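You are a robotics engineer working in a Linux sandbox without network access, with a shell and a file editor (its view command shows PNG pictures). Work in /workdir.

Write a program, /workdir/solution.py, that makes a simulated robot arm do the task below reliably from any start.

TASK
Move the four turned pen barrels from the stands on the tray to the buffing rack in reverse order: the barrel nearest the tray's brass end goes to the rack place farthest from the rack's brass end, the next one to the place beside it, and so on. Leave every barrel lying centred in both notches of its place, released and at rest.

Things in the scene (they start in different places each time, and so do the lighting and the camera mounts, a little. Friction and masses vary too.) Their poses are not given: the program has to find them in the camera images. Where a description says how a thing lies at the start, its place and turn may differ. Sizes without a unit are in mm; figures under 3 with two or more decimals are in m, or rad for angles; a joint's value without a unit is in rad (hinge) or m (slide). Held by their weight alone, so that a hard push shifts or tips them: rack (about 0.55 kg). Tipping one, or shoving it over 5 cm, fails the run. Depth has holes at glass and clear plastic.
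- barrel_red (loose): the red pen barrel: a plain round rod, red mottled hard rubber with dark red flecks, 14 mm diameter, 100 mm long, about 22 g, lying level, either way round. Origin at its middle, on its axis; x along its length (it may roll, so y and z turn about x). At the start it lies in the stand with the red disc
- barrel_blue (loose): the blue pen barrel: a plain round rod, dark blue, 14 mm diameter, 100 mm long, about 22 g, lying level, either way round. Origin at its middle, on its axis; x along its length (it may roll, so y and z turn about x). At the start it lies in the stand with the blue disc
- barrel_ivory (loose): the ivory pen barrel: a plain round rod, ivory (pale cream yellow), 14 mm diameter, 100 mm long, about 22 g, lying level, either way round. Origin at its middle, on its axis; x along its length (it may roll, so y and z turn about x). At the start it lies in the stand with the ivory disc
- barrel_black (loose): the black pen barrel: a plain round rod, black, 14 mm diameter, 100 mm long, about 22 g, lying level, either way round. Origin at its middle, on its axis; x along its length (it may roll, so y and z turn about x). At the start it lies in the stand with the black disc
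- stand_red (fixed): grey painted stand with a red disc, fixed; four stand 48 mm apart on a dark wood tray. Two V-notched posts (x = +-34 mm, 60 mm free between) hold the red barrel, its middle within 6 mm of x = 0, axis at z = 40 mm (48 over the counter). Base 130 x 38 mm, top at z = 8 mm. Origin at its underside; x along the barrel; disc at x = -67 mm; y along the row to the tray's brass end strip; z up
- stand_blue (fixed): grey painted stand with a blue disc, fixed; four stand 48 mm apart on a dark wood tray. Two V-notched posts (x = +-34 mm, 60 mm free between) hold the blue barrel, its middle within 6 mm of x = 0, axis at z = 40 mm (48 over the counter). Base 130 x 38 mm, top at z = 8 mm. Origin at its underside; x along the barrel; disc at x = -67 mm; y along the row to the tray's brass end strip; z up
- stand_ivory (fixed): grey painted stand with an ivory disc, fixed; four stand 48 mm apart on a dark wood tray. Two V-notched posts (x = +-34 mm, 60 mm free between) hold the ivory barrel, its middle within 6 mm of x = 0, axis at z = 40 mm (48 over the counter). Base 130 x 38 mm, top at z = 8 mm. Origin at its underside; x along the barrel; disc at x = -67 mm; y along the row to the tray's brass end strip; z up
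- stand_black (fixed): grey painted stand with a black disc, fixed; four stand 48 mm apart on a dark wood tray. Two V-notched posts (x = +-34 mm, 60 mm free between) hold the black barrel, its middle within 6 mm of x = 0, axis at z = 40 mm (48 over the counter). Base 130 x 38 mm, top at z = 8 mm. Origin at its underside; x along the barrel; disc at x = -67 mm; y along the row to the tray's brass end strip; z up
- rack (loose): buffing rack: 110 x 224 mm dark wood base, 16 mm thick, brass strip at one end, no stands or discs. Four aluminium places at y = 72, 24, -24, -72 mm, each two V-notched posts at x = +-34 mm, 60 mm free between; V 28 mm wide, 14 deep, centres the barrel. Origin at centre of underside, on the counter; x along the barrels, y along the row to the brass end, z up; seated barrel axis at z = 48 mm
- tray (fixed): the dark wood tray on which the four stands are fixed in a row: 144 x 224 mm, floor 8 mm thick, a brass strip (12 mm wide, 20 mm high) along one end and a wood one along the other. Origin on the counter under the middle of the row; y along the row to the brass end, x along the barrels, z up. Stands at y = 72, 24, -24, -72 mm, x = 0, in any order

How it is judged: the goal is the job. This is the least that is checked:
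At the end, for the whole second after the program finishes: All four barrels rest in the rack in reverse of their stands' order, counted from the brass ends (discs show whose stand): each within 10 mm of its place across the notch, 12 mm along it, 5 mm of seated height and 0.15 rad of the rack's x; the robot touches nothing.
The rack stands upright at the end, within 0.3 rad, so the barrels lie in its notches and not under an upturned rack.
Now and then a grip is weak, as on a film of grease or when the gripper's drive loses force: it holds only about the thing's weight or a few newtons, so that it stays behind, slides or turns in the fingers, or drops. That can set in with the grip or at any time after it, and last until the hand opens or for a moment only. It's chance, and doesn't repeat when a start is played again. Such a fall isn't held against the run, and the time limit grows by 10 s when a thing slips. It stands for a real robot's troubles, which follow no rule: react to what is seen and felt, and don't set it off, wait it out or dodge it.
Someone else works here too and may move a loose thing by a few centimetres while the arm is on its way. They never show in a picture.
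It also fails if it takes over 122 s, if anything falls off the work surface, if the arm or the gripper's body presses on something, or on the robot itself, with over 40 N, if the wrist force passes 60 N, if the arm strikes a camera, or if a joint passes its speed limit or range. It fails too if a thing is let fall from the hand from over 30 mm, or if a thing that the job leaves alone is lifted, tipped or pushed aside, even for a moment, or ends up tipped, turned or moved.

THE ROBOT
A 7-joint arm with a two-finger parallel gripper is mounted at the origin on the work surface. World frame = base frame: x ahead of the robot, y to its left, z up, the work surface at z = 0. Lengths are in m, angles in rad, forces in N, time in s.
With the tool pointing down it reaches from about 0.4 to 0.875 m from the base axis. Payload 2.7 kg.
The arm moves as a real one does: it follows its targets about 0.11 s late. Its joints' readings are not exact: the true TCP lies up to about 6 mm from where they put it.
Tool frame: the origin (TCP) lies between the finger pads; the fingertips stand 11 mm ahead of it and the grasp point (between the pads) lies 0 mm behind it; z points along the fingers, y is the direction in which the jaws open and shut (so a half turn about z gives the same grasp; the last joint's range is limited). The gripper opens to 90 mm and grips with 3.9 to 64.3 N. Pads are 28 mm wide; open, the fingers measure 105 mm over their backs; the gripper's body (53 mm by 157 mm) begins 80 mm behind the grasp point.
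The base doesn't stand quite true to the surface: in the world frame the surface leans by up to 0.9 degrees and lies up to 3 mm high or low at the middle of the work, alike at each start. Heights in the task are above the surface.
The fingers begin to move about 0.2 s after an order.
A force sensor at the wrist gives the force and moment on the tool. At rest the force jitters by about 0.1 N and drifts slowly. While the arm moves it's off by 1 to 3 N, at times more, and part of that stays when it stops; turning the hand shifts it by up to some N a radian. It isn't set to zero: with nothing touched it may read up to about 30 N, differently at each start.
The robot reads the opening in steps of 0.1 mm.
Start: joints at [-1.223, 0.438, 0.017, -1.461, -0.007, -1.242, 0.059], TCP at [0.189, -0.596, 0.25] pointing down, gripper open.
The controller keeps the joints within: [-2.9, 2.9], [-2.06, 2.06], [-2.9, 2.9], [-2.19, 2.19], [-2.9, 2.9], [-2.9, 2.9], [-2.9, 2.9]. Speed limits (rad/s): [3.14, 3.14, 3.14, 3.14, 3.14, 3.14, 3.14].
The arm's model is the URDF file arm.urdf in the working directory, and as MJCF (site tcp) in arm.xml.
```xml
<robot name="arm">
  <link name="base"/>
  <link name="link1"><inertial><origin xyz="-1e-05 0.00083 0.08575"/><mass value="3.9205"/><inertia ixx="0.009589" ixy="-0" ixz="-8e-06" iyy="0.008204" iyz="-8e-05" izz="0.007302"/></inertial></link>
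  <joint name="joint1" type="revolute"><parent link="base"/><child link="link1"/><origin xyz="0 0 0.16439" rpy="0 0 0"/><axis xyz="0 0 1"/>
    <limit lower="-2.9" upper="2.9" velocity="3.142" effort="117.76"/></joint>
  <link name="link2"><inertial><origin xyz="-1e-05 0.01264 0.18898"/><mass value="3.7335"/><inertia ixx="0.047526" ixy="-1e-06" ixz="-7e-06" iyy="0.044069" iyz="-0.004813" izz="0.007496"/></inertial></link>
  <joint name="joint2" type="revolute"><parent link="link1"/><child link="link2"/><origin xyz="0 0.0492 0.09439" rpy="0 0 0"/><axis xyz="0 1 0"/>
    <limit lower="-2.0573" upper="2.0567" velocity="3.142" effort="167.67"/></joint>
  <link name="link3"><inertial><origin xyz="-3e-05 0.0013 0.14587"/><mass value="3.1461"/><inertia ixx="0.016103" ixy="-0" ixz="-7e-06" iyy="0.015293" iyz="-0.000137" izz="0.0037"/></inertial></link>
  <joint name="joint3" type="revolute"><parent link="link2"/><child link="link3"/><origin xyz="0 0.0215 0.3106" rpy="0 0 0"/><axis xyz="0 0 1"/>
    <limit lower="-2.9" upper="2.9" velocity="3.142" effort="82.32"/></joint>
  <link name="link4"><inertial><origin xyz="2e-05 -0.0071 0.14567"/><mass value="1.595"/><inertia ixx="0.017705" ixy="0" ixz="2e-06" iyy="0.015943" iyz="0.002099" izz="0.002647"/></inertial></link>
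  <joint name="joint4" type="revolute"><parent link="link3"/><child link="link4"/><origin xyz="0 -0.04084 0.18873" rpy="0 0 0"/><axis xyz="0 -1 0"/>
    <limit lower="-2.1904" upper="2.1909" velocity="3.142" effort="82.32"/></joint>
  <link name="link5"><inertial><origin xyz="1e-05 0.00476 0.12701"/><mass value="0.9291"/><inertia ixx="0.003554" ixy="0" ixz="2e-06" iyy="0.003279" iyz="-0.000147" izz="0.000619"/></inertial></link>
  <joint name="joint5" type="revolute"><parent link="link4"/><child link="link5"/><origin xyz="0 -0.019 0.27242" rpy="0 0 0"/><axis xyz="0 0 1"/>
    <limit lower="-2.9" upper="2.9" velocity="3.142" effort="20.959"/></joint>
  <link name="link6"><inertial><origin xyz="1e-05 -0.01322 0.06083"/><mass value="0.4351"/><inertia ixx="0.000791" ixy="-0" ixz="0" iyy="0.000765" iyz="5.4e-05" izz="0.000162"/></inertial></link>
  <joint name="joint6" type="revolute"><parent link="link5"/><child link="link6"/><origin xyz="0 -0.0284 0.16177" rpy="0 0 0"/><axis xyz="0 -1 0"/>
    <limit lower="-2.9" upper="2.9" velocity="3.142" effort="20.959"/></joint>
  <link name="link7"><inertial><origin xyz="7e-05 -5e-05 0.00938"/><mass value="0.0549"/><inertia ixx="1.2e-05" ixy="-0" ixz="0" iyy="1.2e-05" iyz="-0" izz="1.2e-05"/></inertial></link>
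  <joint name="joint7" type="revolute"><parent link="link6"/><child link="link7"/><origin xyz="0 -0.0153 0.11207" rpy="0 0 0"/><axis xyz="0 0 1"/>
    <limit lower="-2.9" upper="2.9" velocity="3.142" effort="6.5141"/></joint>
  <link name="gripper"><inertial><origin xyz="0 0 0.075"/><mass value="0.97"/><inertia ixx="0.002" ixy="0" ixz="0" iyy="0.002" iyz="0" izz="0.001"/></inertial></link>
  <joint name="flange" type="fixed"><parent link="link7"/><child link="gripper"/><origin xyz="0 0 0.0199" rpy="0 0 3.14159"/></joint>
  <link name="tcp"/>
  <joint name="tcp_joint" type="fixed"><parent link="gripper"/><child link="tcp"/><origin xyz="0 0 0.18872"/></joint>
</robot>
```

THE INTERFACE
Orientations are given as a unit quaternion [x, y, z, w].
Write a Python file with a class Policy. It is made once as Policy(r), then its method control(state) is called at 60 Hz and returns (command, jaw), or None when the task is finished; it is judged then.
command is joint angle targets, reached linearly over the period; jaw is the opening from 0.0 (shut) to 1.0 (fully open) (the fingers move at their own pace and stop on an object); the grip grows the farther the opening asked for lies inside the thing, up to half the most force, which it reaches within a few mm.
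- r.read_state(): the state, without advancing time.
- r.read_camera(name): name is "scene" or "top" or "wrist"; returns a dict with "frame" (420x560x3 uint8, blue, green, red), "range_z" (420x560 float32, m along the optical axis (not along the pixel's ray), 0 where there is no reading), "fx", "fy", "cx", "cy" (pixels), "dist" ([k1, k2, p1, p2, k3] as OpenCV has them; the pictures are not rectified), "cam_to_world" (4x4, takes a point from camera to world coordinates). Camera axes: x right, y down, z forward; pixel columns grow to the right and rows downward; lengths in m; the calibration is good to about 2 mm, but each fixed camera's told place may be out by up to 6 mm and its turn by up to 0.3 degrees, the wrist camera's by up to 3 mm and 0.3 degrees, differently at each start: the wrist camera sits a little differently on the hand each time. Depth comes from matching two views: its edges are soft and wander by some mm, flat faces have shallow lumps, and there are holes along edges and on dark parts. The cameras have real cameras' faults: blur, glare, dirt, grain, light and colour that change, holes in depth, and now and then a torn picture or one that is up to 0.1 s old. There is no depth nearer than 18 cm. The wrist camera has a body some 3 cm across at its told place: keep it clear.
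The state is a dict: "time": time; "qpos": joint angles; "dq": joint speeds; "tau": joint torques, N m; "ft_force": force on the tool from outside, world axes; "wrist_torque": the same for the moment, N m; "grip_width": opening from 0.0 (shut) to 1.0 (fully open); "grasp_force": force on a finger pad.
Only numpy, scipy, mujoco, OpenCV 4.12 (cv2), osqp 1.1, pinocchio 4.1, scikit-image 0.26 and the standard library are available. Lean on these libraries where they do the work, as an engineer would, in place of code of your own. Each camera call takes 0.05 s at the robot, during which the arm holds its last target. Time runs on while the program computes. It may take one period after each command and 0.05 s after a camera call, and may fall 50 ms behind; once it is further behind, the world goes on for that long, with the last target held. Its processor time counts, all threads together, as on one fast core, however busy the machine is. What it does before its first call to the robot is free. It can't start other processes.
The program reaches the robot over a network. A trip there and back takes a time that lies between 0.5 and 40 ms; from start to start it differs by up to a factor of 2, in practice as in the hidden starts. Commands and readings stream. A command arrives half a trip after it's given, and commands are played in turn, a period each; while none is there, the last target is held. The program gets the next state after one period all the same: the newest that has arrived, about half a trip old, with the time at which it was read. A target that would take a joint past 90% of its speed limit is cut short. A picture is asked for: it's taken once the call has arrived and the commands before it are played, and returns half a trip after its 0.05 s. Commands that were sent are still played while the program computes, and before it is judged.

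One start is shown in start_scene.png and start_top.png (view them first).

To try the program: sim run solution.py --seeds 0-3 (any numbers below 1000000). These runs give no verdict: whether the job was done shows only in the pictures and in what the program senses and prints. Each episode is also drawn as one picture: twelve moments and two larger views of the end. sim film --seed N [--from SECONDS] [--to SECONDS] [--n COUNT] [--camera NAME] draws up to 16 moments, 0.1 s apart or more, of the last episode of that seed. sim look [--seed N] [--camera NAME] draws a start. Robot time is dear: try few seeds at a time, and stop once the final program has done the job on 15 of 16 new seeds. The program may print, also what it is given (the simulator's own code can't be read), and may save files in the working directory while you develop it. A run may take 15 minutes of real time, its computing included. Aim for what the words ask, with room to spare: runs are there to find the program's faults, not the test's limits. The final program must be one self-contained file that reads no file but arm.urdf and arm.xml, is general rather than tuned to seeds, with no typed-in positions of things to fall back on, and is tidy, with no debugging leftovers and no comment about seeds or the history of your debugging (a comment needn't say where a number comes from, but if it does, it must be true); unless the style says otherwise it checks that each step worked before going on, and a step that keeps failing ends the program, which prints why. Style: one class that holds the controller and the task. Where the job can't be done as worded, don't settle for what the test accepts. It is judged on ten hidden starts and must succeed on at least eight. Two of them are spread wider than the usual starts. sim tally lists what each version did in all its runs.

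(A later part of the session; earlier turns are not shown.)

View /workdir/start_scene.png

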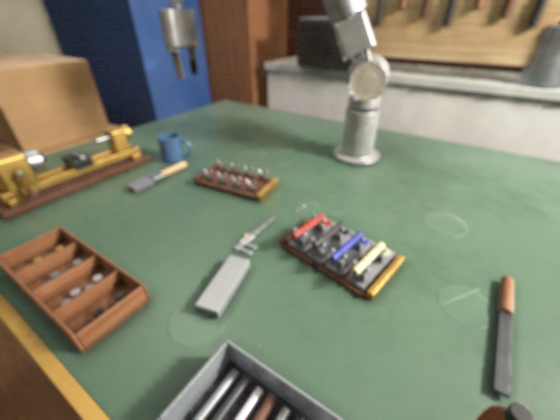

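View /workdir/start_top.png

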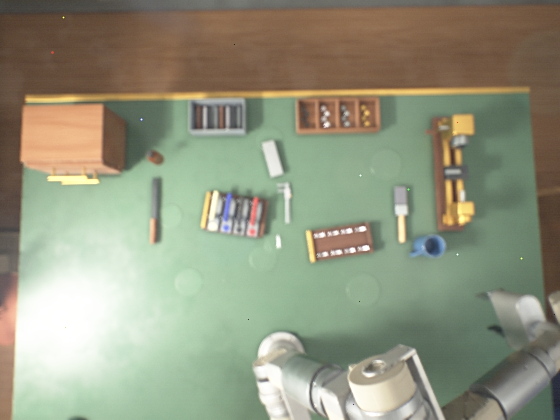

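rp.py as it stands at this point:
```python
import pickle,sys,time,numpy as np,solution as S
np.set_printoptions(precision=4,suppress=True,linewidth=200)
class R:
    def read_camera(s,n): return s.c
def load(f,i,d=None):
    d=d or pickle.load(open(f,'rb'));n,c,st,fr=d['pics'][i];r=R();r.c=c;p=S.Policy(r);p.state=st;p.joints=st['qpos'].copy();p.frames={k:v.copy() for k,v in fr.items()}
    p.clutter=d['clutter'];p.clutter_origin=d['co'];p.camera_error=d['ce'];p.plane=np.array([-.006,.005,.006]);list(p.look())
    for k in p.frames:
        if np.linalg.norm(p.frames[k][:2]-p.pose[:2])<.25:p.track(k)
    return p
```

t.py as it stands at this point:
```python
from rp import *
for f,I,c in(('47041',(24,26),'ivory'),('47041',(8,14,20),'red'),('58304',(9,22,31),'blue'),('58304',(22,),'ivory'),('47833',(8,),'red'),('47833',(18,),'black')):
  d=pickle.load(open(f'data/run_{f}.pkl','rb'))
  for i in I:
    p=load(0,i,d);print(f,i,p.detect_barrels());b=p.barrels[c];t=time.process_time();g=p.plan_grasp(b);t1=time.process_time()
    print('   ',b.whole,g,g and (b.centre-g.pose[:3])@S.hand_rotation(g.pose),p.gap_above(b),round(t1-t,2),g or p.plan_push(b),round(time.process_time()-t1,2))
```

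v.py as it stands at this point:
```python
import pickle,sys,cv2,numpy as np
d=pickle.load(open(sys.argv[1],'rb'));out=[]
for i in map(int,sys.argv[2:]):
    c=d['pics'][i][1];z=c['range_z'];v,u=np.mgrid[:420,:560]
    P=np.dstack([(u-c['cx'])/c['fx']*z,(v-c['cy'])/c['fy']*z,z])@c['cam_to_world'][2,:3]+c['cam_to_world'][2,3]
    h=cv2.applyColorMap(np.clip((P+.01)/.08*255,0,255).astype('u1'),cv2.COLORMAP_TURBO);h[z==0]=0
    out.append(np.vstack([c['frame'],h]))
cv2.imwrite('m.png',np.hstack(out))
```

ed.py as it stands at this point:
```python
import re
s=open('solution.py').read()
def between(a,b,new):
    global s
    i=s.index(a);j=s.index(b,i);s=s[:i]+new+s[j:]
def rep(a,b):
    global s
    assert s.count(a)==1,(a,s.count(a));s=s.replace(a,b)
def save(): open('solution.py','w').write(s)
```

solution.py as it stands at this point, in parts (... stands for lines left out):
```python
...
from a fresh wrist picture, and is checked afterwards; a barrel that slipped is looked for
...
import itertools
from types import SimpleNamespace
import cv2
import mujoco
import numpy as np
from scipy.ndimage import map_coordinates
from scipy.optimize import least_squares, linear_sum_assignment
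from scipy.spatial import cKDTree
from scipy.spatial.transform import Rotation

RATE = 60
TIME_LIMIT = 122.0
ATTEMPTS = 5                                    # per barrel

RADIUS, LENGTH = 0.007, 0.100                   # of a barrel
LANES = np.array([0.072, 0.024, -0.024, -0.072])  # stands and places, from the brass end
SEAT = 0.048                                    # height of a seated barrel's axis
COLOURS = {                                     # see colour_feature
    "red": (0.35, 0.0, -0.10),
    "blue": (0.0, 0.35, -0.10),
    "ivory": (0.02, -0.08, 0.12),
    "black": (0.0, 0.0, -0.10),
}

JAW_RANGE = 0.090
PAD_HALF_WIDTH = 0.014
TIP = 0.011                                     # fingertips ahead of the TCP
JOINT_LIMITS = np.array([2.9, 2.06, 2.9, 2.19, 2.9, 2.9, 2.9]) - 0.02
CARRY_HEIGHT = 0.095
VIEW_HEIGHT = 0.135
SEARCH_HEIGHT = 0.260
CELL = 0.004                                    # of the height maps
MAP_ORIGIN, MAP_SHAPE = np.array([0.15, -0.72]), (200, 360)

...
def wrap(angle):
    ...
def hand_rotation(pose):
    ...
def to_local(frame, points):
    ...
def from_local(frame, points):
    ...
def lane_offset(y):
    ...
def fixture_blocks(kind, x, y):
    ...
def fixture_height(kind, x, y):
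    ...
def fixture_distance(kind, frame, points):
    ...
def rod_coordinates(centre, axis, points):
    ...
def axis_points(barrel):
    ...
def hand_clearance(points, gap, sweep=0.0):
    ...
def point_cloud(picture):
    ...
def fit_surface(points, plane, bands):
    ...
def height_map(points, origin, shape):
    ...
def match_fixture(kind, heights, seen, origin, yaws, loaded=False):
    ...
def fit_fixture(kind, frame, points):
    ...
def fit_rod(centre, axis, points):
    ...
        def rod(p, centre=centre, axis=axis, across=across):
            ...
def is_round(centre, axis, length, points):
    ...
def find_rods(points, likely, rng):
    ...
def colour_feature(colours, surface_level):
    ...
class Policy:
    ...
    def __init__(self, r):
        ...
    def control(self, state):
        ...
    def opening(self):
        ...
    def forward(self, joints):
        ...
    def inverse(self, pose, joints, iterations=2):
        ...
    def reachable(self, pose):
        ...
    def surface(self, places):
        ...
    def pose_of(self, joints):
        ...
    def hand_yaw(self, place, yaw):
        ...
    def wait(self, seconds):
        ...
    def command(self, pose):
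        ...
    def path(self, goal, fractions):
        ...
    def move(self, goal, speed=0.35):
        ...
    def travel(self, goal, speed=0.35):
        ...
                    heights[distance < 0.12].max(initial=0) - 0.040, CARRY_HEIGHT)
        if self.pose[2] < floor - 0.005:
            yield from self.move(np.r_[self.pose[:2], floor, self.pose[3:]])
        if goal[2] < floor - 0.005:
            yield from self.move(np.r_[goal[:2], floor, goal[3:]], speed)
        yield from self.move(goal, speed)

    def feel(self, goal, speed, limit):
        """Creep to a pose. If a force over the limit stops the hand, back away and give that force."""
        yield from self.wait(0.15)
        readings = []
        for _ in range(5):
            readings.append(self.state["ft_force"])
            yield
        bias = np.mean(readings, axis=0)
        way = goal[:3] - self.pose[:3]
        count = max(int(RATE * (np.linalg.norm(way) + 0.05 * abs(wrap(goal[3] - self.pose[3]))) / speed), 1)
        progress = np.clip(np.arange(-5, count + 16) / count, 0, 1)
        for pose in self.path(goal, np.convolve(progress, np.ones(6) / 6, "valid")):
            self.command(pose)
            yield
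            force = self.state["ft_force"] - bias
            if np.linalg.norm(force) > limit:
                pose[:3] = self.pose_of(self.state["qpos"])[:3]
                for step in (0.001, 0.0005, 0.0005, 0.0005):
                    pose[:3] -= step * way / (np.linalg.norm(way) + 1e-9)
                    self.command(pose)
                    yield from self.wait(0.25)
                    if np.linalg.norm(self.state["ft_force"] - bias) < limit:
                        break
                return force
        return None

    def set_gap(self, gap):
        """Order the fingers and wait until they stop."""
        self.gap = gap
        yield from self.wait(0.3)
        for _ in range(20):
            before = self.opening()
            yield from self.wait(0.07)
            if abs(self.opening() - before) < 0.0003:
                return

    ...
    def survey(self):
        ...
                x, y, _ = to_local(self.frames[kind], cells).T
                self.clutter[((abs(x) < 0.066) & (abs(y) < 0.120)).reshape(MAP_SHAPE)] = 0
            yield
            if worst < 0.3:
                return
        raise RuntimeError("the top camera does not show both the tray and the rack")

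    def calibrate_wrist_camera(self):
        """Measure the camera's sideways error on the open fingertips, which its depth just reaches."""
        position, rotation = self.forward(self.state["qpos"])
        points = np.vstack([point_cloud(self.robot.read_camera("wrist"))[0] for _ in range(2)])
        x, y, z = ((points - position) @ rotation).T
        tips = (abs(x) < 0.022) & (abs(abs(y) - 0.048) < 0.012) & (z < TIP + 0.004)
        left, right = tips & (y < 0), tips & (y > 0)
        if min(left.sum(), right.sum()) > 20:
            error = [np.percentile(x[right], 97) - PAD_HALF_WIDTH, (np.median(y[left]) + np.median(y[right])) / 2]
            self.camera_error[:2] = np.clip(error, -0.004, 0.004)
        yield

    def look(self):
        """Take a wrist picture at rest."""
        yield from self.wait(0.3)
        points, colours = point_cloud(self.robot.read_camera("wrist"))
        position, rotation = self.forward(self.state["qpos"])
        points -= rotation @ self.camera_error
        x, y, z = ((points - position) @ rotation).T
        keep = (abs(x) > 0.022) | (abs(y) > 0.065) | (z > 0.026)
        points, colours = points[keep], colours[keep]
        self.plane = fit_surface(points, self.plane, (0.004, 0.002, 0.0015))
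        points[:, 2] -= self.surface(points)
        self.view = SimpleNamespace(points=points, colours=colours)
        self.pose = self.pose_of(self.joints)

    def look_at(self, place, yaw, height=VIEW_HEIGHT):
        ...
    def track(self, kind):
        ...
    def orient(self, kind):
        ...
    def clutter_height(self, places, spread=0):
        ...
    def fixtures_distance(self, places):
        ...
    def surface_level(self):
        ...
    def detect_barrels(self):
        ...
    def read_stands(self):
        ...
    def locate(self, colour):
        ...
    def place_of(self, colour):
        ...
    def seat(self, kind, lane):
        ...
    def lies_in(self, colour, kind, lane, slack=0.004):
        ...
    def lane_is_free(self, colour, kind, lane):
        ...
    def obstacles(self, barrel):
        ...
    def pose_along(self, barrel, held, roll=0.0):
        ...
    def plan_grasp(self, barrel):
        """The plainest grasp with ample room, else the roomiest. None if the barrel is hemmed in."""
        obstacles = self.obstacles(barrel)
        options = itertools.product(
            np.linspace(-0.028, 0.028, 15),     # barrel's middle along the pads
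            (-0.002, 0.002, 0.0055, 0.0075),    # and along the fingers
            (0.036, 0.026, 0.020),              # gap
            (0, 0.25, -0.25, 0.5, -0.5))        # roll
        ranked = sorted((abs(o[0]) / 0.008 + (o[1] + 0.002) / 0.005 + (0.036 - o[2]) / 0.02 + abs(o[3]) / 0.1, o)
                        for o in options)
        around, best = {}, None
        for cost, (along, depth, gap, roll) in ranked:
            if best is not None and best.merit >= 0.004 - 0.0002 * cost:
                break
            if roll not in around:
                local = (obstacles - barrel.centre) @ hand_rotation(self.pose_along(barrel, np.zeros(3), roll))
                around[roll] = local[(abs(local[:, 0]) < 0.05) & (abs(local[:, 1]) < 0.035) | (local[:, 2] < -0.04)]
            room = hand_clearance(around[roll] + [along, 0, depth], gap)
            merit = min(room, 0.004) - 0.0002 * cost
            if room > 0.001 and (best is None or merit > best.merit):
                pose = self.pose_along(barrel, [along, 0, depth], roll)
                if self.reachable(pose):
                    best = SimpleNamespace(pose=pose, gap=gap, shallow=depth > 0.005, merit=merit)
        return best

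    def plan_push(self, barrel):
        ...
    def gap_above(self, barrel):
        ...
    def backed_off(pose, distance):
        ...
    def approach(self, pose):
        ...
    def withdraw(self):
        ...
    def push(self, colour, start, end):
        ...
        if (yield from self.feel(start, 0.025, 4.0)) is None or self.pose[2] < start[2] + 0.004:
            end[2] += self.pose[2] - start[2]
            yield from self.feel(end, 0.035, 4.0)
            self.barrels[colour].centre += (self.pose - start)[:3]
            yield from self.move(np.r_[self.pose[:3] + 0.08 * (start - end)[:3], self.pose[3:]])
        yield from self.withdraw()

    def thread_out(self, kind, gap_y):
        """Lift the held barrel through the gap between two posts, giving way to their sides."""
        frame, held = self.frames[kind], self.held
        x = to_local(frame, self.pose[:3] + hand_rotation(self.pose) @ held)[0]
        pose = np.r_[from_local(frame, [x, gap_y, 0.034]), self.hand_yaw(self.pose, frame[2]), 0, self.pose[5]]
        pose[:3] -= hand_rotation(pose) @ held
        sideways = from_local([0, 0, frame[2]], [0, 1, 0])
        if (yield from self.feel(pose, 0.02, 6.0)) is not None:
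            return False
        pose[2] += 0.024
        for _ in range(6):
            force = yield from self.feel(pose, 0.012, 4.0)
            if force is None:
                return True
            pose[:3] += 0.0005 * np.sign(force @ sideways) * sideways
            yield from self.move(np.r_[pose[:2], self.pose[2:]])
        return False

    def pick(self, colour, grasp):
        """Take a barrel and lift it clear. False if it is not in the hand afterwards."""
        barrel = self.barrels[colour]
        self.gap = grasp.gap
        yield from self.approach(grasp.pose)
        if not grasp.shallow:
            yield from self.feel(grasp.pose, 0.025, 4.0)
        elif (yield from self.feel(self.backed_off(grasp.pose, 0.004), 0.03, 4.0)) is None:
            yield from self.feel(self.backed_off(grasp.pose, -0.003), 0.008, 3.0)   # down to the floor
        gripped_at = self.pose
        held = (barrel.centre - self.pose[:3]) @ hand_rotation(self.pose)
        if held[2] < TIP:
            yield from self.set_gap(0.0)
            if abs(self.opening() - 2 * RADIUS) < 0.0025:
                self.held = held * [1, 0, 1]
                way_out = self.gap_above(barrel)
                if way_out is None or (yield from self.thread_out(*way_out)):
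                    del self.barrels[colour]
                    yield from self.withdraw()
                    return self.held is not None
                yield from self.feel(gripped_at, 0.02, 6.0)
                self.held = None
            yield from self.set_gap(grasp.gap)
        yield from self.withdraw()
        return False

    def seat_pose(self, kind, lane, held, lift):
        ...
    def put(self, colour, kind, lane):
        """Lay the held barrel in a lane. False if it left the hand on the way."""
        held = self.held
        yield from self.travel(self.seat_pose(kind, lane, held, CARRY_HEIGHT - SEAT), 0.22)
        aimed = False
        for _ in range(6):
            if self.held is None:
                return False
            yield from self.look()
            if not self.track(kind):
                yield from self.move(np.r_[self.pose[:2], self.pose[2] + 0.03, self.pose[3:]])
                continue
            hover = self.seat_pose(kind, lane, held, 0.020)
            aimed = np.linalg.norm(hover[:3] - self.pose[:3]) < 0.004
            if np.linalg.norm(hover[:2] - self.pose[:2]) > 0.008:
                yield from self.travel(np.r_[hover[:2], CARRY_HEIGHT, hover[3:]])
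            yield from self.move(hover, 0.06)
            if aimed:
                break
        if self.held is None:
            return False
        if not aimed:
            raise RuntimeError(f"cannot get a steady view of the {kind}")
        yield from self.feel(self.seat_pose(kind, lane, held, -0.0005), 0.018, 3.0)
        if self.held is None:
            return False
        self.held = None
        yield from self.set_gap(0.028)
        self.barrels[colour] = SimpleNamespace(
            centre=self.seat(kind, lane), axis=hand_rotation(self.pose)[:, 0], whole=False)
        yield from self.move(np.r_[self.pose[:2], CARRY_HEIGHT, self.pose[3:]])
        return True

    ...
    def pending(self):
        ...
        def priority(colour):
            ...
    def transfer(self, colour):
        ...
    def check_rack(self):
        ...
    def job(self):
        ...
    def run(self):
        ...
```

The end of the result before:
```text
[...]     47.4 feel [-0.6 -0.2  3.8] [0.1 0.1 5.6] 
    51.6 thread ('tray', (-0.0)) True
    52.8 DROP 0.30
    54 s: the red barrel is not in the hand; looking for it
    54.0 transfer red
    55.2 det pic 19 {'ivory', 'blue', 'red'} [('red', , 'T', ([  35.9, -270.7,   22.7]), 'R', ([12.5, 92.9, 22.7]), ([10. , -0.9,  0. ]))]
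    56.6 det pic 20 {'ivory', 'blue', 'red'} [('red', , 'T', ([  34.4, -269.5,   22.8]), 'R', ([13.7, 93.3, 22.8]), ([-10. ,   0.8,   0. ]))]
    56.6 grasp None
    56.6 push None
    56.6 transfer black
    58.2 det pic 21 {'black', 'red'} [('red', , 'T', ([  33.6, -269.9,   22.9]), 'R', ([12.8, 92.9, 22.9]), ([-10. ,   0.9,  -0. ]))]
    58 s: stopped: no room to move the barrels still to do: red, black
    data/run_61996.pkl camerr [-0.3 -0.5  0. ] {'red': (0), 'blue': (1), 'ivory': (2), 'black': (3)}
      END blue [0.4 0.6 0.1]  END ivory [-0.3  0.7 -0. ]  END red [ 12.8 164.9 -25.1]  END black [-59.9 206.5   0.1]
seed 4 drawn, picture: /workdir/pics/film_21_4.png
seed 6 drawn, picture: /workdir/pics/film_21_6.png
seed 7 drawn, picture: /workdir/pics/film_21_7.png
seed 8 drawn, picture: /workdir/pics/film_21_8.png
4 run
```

```bash
cd /workdir; cat > t.py <<'E'
from rp import *
import glob
p=load('data/run_47051.pkl',8);L=S.to_local(p.frames['tray'],p.view.points)*1e3
for x in range(40,66,2):
    m=(abs(L[:,0]-x)<1)&(abs(L[:,1]+72)<12);print(x,m.sum(),np.percentile(L[m,2],[10,50,90]).round(1))
for f in glob.glob('data/run_*'):
    G=pickle.load(open(f,'rb'))['log'];w=(G[:,16]>0)&(G[:,15]<25)&(G[:,13]>.012)
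    t=G[w,0];print(f,[(round(a[0],1),round(a[-1]-a[0],2)) for a in np.split(t,np.flatnonzero(np.diff(t)>.2)+1) if len(a)])
G=pickle.load(open('data/run_47051.pkl','rb'))['log'];M=G[(G[:,0]>20)&(G[:,0]<22.3)][::4];print(np.c_[M[:,0],M[:,3]*1e3,M[:,9]*1e3,M[:,10:13],M[:,13:15]*1e3,M[:,15:]].round(1))
G=pickle.load(open('data/run_58378.pkl','rb'))['log'];M=G[(G[:,0]>33)&(G[:,0]<37)][::6];print(np.c_[M[:,0],M[:,3]*1e3,M[:,9]*1e3,M[:,10:13],M[:,13:15]*1e3,M[:,15:]].round(1))
E
python3 t.py; python3 v.py data/run_58378.pkl 13 14 15 19
```

View /workdir/m.png

```text
40 97 [15.7 16.3 17.9]
42 73 [15.4 15.9 16.4]
44 96 [15.3 15.7 16.1]
46 96 [15.3 15.6 16.1]
48 76 [13.4 15.  15.6]
50 74 [ 7.9  8.8 14.4]
52 91 [7.5 7.8 8.4]
54 62 [7.4 7.8 8.3]
56 93 [7.4 7.8 8.1]
58 83 [3.9 6.2 7.3]
60 91 [-0.2  0.4  1.9]
62 93 [-0.4 -0.2  0.2]
64 62 [-0.4  0.1  0.5]
data/run_61996.pkl [(np.float64(10.6), np.float64(0.35)), (np.float64(53.0), np.float64(0.35))]
data/run_58378.pkl [(np.float64(10.4), np.float64(0.37)), (np.float64(36.4), np.float64(0.12)), (np.float64(50.7), np.float64(0.35))]
data/run_61125.pkl [(np.float64(12.1), np.float64(0.35)), (np.float64(37.6), np.float64(0.48)), (np.float64(46.8), np.float64(0.53))]
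data/run_47051.pkl [(np.float64(11.6), np.float64(0.37))]
[[20.  24.3 22.8 -6.   0.3  7.4 36.1 36.   4.5  0. ]
 [20.1 24.3 22.8 -6.   0.3  7.5 36.1 36.   4.5  0. ]
 [20.2 24.3 22.8 -6.1  0.2  7.5 36.1 36.   4.5  0. ]
 [20.2 24.3 22.8 -6.   0.3  7.5 36.1 36.   4.5  0. ]
 [20.3 24.8 22.8 -5.9  0.3  7.6 36.1 36.   4.5  0. ]
 [20.4 24.8 22.8 -6.1  0.2  7.5 36.1 36.   4.5  0. ]
 [20.4 24.8 22.8 -6.1  0.3  7.4 36.1 36.   4.5  0. ]
 [20.5 25.3 22.8 -6.   0.1  7.5 36.1 36.   4.5  0. ]
 [20.6 25.3 22.8 -6.1  0.1  7.5 36.1 36.   4.5  0. ]
 [20.6 25.3 22.8 -6.   0.2  7.4 36.1 36.   4.5  0. ]
 [20.7 25.3 22.8 -6.1  0.2  7.5 36.1 36.   4.5  0. ]
 [20.8 25.3 22.8 -6.   0.3  7.5 36.1  0.   4.5  0. ]
 [20.8 25.3 22.8 -6.   0.3  7.4 36.1  0.   4.5  0. ]
 [20.9 25.3 22.8 -6.   0.3  7.4 36.1  0.   4.5  0. ]
 [21.  25.3 22.8 -6.1  0.4  7.5 36.1  0.   4.5  0. ]
 [21.  25.3 22.7 -6.6  3.2  8.9 32.8  0.   5.2  0. ]
 [21.1 25.3 22.7 -5.9  2.5  8.7 26.   0.   5.2  0. ]
 [21.2 25.3 22.7 -5.7  1.7  8.7 18.2  0.   5.   0. ]
 [21.2 25.3 22.8 -5.2  0.1  8.6 13.5  0.  34.2  0. ]
 [21.3 25.3 22.8 -5.1  0.5  8.2 13.5  0.  34.1  0. ]
 [21.4 25.3 22.7 -5.   0.3  8.3 13.5  0.  34.1  1. ]
 [21.4 25.3 22.8 -5.1  0.4  8.3 13.5  0.  34.1  1. ]
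 [21.5 25.3 22.7 -5.1  0.5  8.3 13.5  0.  34.1  1. ]
 [21.6 25.4 22.8 -5.   0.4  8.3 13.5  0.  34.1  1. ]
 [21.6 26.2 22.7 -5.   0.4  8.3 13.5  0.  34.1  1. ]
 [21.7 27.5 22.8 -5.1  0.5  8.4 13.5  0.  34.1  1. ]
 [21.8 28.9 22.8 -5.2  0.5  8.4 13.5  0.  34.1  1. ]
 [21.8 21.9 22.9 -5.2  0.   2.3 13.5  0.  32.2  1. ]
 [21.9 21.9 23.3 -6.6 -0.2 -0.9 13.4  0.  31.9  1. ]
 [22.  21.9 23.1 -5.9 -1.   0.  13.4  0.  32.   1. ]
 [22.  21.9 22.9 -6.   0.9  4.3 13.4  0.  34.2  1. ]
 [22.1 21.9 22.8 -7.   1.   5.8 13.4  0.  34.9  1. ]
 [22.2 21.9 22.8 -6.9  1.   5.9 13.4  0.  35.   1. ]
 [22.2 21.9 22.8 -6.9  1.1  6.  13.4  0.  35.   1. ]
 [22.3 21.9 22.8 -7.   1.1  5.9 13.4  0.  35.1  1. ]]
[[33.  25.1 25.1 -3.   6.2  1.6 13.4  0.  32.2  1. ]
 [33.1 25.2 25.1 -2.9  6.2  1.6 13.4  0.  32.2  1. ]
 [33.2 26.6 25.1 -2.9  6.3  1.6 13.4  0.  32.2  1. ]
 [33.3 28.5 25.1 -2.9  6.2  1.5 13.4  0.  32.2  1. ]
 [33.4 30.5 25.1 -3.2  6.6  0.7 13.4  0.  32.2  1. ]
 [33.5 32.5 25.1 -3.   7.1  0.6 13.4  0.  32.1  1. ]
 [33.6 34.4 25.9 -3.3  6.5  0.8 13.4  0.  32.2  1. ]
 [33.7 36.4 29.1 -3.   6.5  0.5 13.4  0.  32.1  1. ]
 [33.8 38.2 33.2 -2.7  7.   0.5 13.4  0.  32.2  1. ]
 [33.9 38.5 36.4 -2.9  7.   1.4 13.4  0.  32.2  1. ]
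 [34.  38.5 38.1 -2.9  6.7  0.9 13.4  0.  32.2  1. ]
 [34.1 38.5 38.4 -2.8  6.7  0.5 13.4  0.  32.1  1. ]
 [34.2 38.5 38.4 -2.8  6.6  0.5 13.4  0.  32.1  1. ]
 [34.3 38.6 38.5 -2.8  6.6  0.5 13.4  0.  32.2  1. ]
 [34.4 39.6 38.5 -2.6  6.7  0.5 13.4  0.  32.1  1. ]
 [34.5 40.8 38.8 -2.8  6.6 -0.  13.4  0.  32.1  1. ]
 [34.6 42.  40.1 -2.9  6.7  0.2 13.4  0.  32.2  1. ]
 [34.7 43.2 41.6 -2.9  7.   0.4 13.4  0.  32.1  1. ]
 [34.8 44.4 42.9 -2.9  6.2  0.5 13.4  0.  32.1  1. ]
 [34.9 45.6 44.1 -2.8  6.5  0.6 13.4  0.  32.2  1. ]
 [35.  46.8 45.2 -3.1  6.6  0.8 13.4  0.  32.1  1. ]
 [35.1 48.  46.4 -2.6  6.7  0.6 13.4  0.  32.1  1. ]
 [35.2 49.2 47.6 -2.7  7.   0.4 13.4  0.  32.2  1. ]
 [35.3 50.4 48.8 -2.8  6.9  0.4 13.4  0.  32.1  1. ]
 [35.4 51.6 49.8 -2.7  5.5 -0.6 13.4  0.  32.1  1. ]
 [35.5 52.8 51.  -2.7  6.1  0.  13.4  0.  32.2  1. ]
 [35.6 54.  52.3 -2.9  5.9 -0.  13.4  0.  32.1  1. ]
 [35.7 55.2 53.6 -2.8  5.8 -0.1 13.4  0.  32.2  1. ]
 [35.8 56.4 54.9 -3.1  5.7  0.1 13.4  0.  32.2  1. ]
 [35.9 57.6 56.1 -2.7  6.5  0.5 13.4  0.  32.2  1. ]
 [36.  58.8 57.3 -2.8  6.7  0.2 13.4  0.  32.1  1. ]
 [36.1 60.  58.5 -3.4  6.7  1.  13.4  0.  32.2  1. ]
 [36.2 61.2 59.6 -2.8  6.7  0.8 13.4  0.  32.2  1. ]
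 [36.3 62.3 60.8 -3.1  6.5  0.4 13.4  0.  32.1  1. ]
 [36.4 62.5 61.9 -2.9  6.3 -0.  13.7  0.  13.5  1. ]
 [36.5 62.5 62.6 -2.8  6.6  0.7 13.9  0.   1.6  1. ]
 [36.6 64.  62.6 -3.1  6.2  0.4 12.6  0.  32.1  1. ]
 [36.7 73.2 62.9 -3.1  6.6 -0.  12.6  0.  32.1  1. ]
 [36.8 86.3 68.3 -3.4  6.2  0.  12.6  0.  32.1  1. ]
 [36.9 94.2 80.8 -4.   7.4  0.2 12.6  0.  32.1  1. ]]
```

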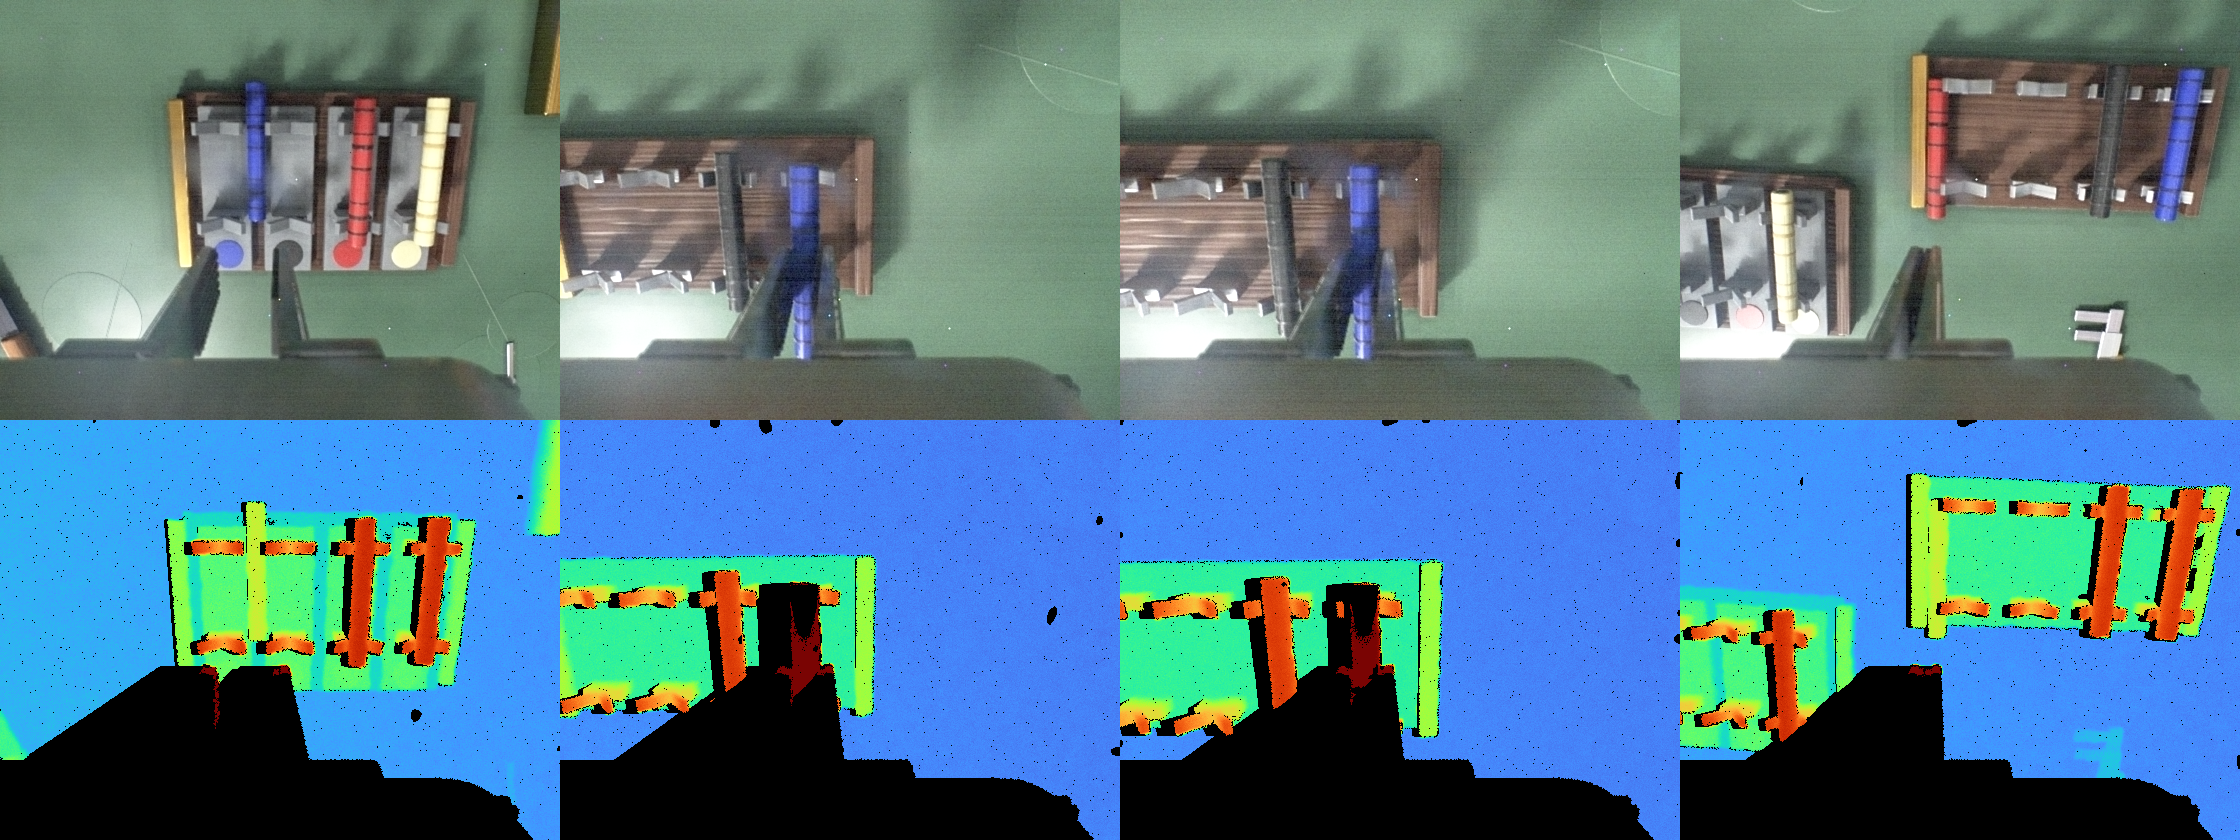

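```bash
cd /workdir; cat > t.py <<'E'
from rp import *
import glob
for f,sd in(('47051',4),('58378',6),('61125',7),('61996',8)):
  d=pickle.load(open(f'data/run_{f}.pkl','rb'));G=d['log']
  for n,c,st,fr in d['pics'][:2]+d['pics'][4:6]:
    p=S.Policy(None);pos,rot=p.forward(st['qpos']);x,y,z=((S.point_cloud(c)[0]-pos)@rot).T*1e3
    o=[]
    for sg in(-1,1):
        m=(abs(x)<22)&(abs(y-sg*48)<12)&(z<25);o+=[m.sum(),np.percentile(z[m],[50,80,90,97]).round(1),np.percentile(x[m],97).round(1)]
    print(sd,*o)
  F=G[:,12];k=[i for i in range(30,len(G)) if G[i,9]<.03 and G[i,16]==0 and G[i,14]>.01 and F[i]-F[i-12]>3 and F[i-1]-F[i-13]<=3];print('  touches',[(G[i,0].round(1),(G[i,9]*1e3).round(1)) for i in k])
E
python3 t.py
```

```text
4 126 [ 3.5  8.7  9.7 10.7] 14.3 55 [ 4.7 10.3 10.5 12. ] 15.3
4 234 [ 1.   4.7  7.8 12.5] 14.8 95 [ 4.5  9.7 10.4 12.2] 15.0
4 242 [ 2.8  7.7 10.7 11.8] 14.7 84 [ 3.8  8.8  9.6 10. ] 14.7
4 239 [ 0.8  4.7  7.4 10.4] 14.4 80 [ 3.4  8.9 10.  10.6] 14.4
  touches [(np.float64(19.7), np.float64(22.8)), (np.float64(28.7), np.float64(22.9)), (np.float64(37.5), np.float64(23.0)), (np.float64(47.2), np.float64(26.1))]
6 195 [-0.2  2.9  5.4  5.9] 13.8 59 [3.7 5.6 6.8 7.5] 14.5
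6 185 [-1.1  1.1  2.3  4.4] 13.7 77 [3.3 5.3 7.1 7.7] 14.1
6 220 [-0.5  2.   3.9  4.8] 14.0 64 [2.4 4.6 5.  5.7] 14.3
6 202 [-0.2  2.4  4.7  7.3] 13.7 63 [2.2 4.1 4.6 5.3] 14.3
  touches []
7 242 [0.2 2.6 3.7 7.4] 14.1 76 [3.6 7.2 7.8 8.3] 14.4
7 247 [0.2 3.6 6.1 7.5] 13.8 75 [2.5 5.8 6.3 6.4] 14.8
7 269 [0.7 3.2 5.2 7.2] 13.8 84 [2.6 5.4 5.7 6.6] 15.1
7 234 [0.7 2.9 4.4 7.2] 13.7 84 [2.1 5.9 6.  6.3] 14.8
  touches [(np.float64(35.9), np.float64(25.9)), (np.float64(45.1), np.float64(26.0)), (np.float64(54.7), np.float64(26.0)), (np.float64(64.0), np.float64(26.0))]
8 249 [0.8 4.3 6.7 9.6] 13.9 88 [2.7 5.1 6.3 7.8] 13.6
8 310 [1.8 5.6 6.7 7.9] 13.7 83 [3.5 7.2 7.4 8. ] 13.6
8 292 [1.3 4.8 5.9 7.8] 13.3 69 [3.3 7.1 7.7 8.2] 13.7
8 277 [1.7 5.  6.5 8.1] 13.7 79 [4.4 7.  8.2 8.7] 13.3
  touches [(np.float64(46.4), np.float64(28.2))]
```

```bash
cd /workdir; cat > e4.py <<'E'
from ed import *
between('    def feel','    def set_gap','''    def feel(self, goal, speed, limit):
        """Creep to a pose. If the force changes by more than the limit, stop and give that change."""
        yield from self.wait(0.15)
        readings = []
        for _ in range(5):
            readings.append(self.state["ft_force"])
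            yield
        bias = np.mean(readings, axis=0)
        way = np.linalg.norm(goal[:3] - self.pose[:3]) + 0.05 * abs(wrap(goal[3] - self.pose[3]))
        count = max(int(RATE * way / speed), 1)
        progress = np.clip(np.arange(-5, count + 16) / count, 0, 1)
        for pose in self.path(goal, np.convolve(progress, np.ones(6) / 6, "valid")):
            self.command(pose)
            yield
            force = self.state["ft_force"] - bias
            if np.linalg.norm(force) > limit:
                self.command(np.r_[self.pose_of(self.state["qpos"])[:3] + [0, 0, 0.0005], pose[3:]])
                yield from self.wait(0.15)
                return force
        return None

''')
between('    def calibrate_wrist','    def look(self','''    def calibrate_wrist_camera(self):
        """Measure the error in the camera's place on the open fingertips, which its depth just reaches."""
        position, rotation = self.forward(self.state["qpos"])
        points = np.vstack([point_cloud(self.robot.read_camera("wrist"))[0] for _ in range(4)])
        x, y, z = ((points - position) @ rotation).T
        tips = (abs(x) < 0.022) & (abs(abs(y) - 0.048) < 0.012) & (z < TIP + 0.008)
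        left, right = tips & (y < 0), tips & (y > 0)
        if min(left.sum(), right.sum()) > 40:
            self.camera_error = np.clip([np.percentile(x[right], 97) - PAD_HALF_WIDTH,
                                         (np.median(y[left]) + np.median(y[right])) / 2,
                                         np.percentile(z[right], 90) - TIP_SEEN], -0.004, 0.004)
        yield

''')
rep("JOINT_LIMITS =","TIP_SEEN = 0.0068                               # how far ahead of it the depth picture shows them\nJOINT_LIMITS =")
between('    def thread_out','    def pick','''    def thread_out(self, kind, gap_y):
        """Lift the held barrel through the gap between two posts, giving way to their sides."""
        frame, held = self.frames[kind], self.held
        x, _, z = to_local(frame, self.pose[:3] + hand_rotation(self.pose) @ held)
        below = np.r_[from_local(frame, [x, gap_y, 0.035]), self.hand_yaw(self.pose, frame[2]), 0, self.pose[5]]
        below[:3] -= hand_rotation(below) @ held
        sideways = from_local([0, 0, frame[2]], [0, 1, 0])
        yield from self.move(np.r_[self.pose[:2], self.pose[2] + max(0.035 - z, 0), self.pose[3:]], 0.025)
        yield from self.wait(0.15)
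        if (yield from self.feel(below, 0.02, 6.0)) is not None:
            return False
        for _ in range(4):
            force = yield from self.feel(below + [0, 0, 0.023, 0, 0, 0], 0.015, 4.0)
            if force is None:
                return True
            below[:3] += 0.0007 * np.sign(force @ sideways) * sideways
            yield from self.move(below, 0.025)
            yield from self.wait(0.15)
        return False

''')
rep('''            (-0.002, 0.002, 0.0055, 0.0075),    # and along the fingers
            (0.036, 0.026, 0.020),              # gap
            (0, 0.25, -0.25, 0.5, -0.5))        # roll
''','''            (-0.002, 0.002, 0.0055, 0.0075, 0.010, 0.0125),     # and along the fingers
            (0.036, 0.026, 0.020),                              # gap
            (0, 0.2, -0.2, 0.36, -0.36, 0.5, -0.5))             # roll
''')
rep("np.linspace(-0.028, 0.028, 15),     # barrel's","np.linspace(-0.028, 0.028, 15),                     # barrel's")
between("        ranked = sorted","        around, best",'''        ranked = sorted((abs(along) / 0.008 + ((depth + 0.002) / 0.006) ** 2 + (0.036 - gap) / 0.02
                         + abs(roll) / 0.1, (along, depth, gap, roll)) for along, depth, gap, roll in options)
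''')
rep("        if held[2] < TIP:","        if held[2] < TIP + 0.003:")
rep("if abs(self.opening() - 2 * RADIUS) < 0.0025:","if abs(self.opening() - 2 * RADIUS) < 0.003:")
rep("                yield from self.feel(gripped_at, 0.02, 6.0)\n","                yield from self.move(np.r_[self.pose[:2], gripped_at[2] + 0.004, self.pose[3:]], 0.025)\n")
rep('''        yield from self.feel(self.seat_pose(kind, lane, held, -0.0005), 0.018, 3.0)
''','''        seated = self.seat_pose(kind, lane, held, -0.0005)
        yield from self.feel(seated, 0.018, 3.0)
        if self.pose[2] > seated[2] + 0.006:    # it has shifted in the fingers: press it level
            yield from self.feel(seated, 0.008, 8.0)
''')
rep("ATTEMPTS = 5 ","ATTEMPTS = 6 ")
rep("TIME_LIMIT = 122.0\n","")
save()
E
python3 e4.py; cat > t.py <<'E'
from rp import *
for f,I,c in(('58378',(19,),'red'),('61996',(8,13,18,20,21),'red'),('47051',(8,),'red')):
  d=pickle.load(open(f'data/run_{f}.pkl','rb'))
  for i in I:
    p=load(0,i,d);print(f,i,p.detect_barrels());b=p.barrels[c];t=time.process_time();g=p.plan_grasp(b);t1=time.process_time()
    print('   ',b.whole,g,g and (b.centre-g.pose[:3])@S.hand_rotation(g.pose),p.gap_above(b),round(t1-t,2))
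E
OPENBLAS_NUM_THREADS=1 python3 t.py
```

```text
58378 19 {'ivory', 'red', 'blue', 'black'}
    True namespace(pose=array([ 0.6208, -0.0291,  0.0344, -0.2084,  0.0014,  0.36  ]), gap=0.02, shallow=True, merit=np.float64(0.0011392423506772836)) [ 0.     -0.      0.0125] ('rack', np.float64(0.096)) 0.62
61996 8 {'ivory', 'red', 'blue', 'black'}
    True None None ('tray', np.float64(-0.0)) 0.63
61996 13 {'red', 'ivory', 'black'}
    True namespace(pose=array([ 0.6305,  0.2056,  0.0329,  0.1585,  0.0023, -0.2   ]), gap=0.02, shallow=True, merit=np.float64(0.002171944444444445)) [ 0.004  -0.      0.0125] ('tray', np.float64(0.0)) 0.45
61996 18 {'red', 'black'}
    True namespace(pose=array([0.6304, 0.203 , 0.0306, 0.1505, 0.001 , 0.    ]), gap=0.036, shallow=True, merit=np.float64(0.0031)) [0.004 0.    0.01 ] ('tray', np.float64(-0.0)) 0.15
61996 20 {'ivory', 'red', 'blue', 'black'}
    True namespace(pose=array([ 0.695 , -0.0641,  0.0345, -0.0825,  0.001 ,  0.36  ]), gap=0.02, shallow=True, merit=np.float64(0.0006110823155904216)) [0.     0.     0.0125] ('rack', np.float64(0.096)) 0.56
61996 21 {'red', 'black'}
    True namespace(pose=array([ 0.6939, -0.0644,  0.0346, -0.0942, -0.0028,  0.36  ]), gap=0.02, shallow=True, merit=np.float64(0.0017153876017215056)) [-0.      0.      0.0125] ('rack', np.float64(0.096)) 0.46
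47051 8 {'blue', 'red', 'ivory', 'black'}
    True namespace(pose=array([ 0.5404, -0.2614,  0.0222,  0.0171,  0.0073,  0.    ]), gap=0.036, shallow=False, merit=np.float64(0.003211111111111111)) [-0.028  0.     0.002] ('tray', np.float64(-0.048)) 0.15
```

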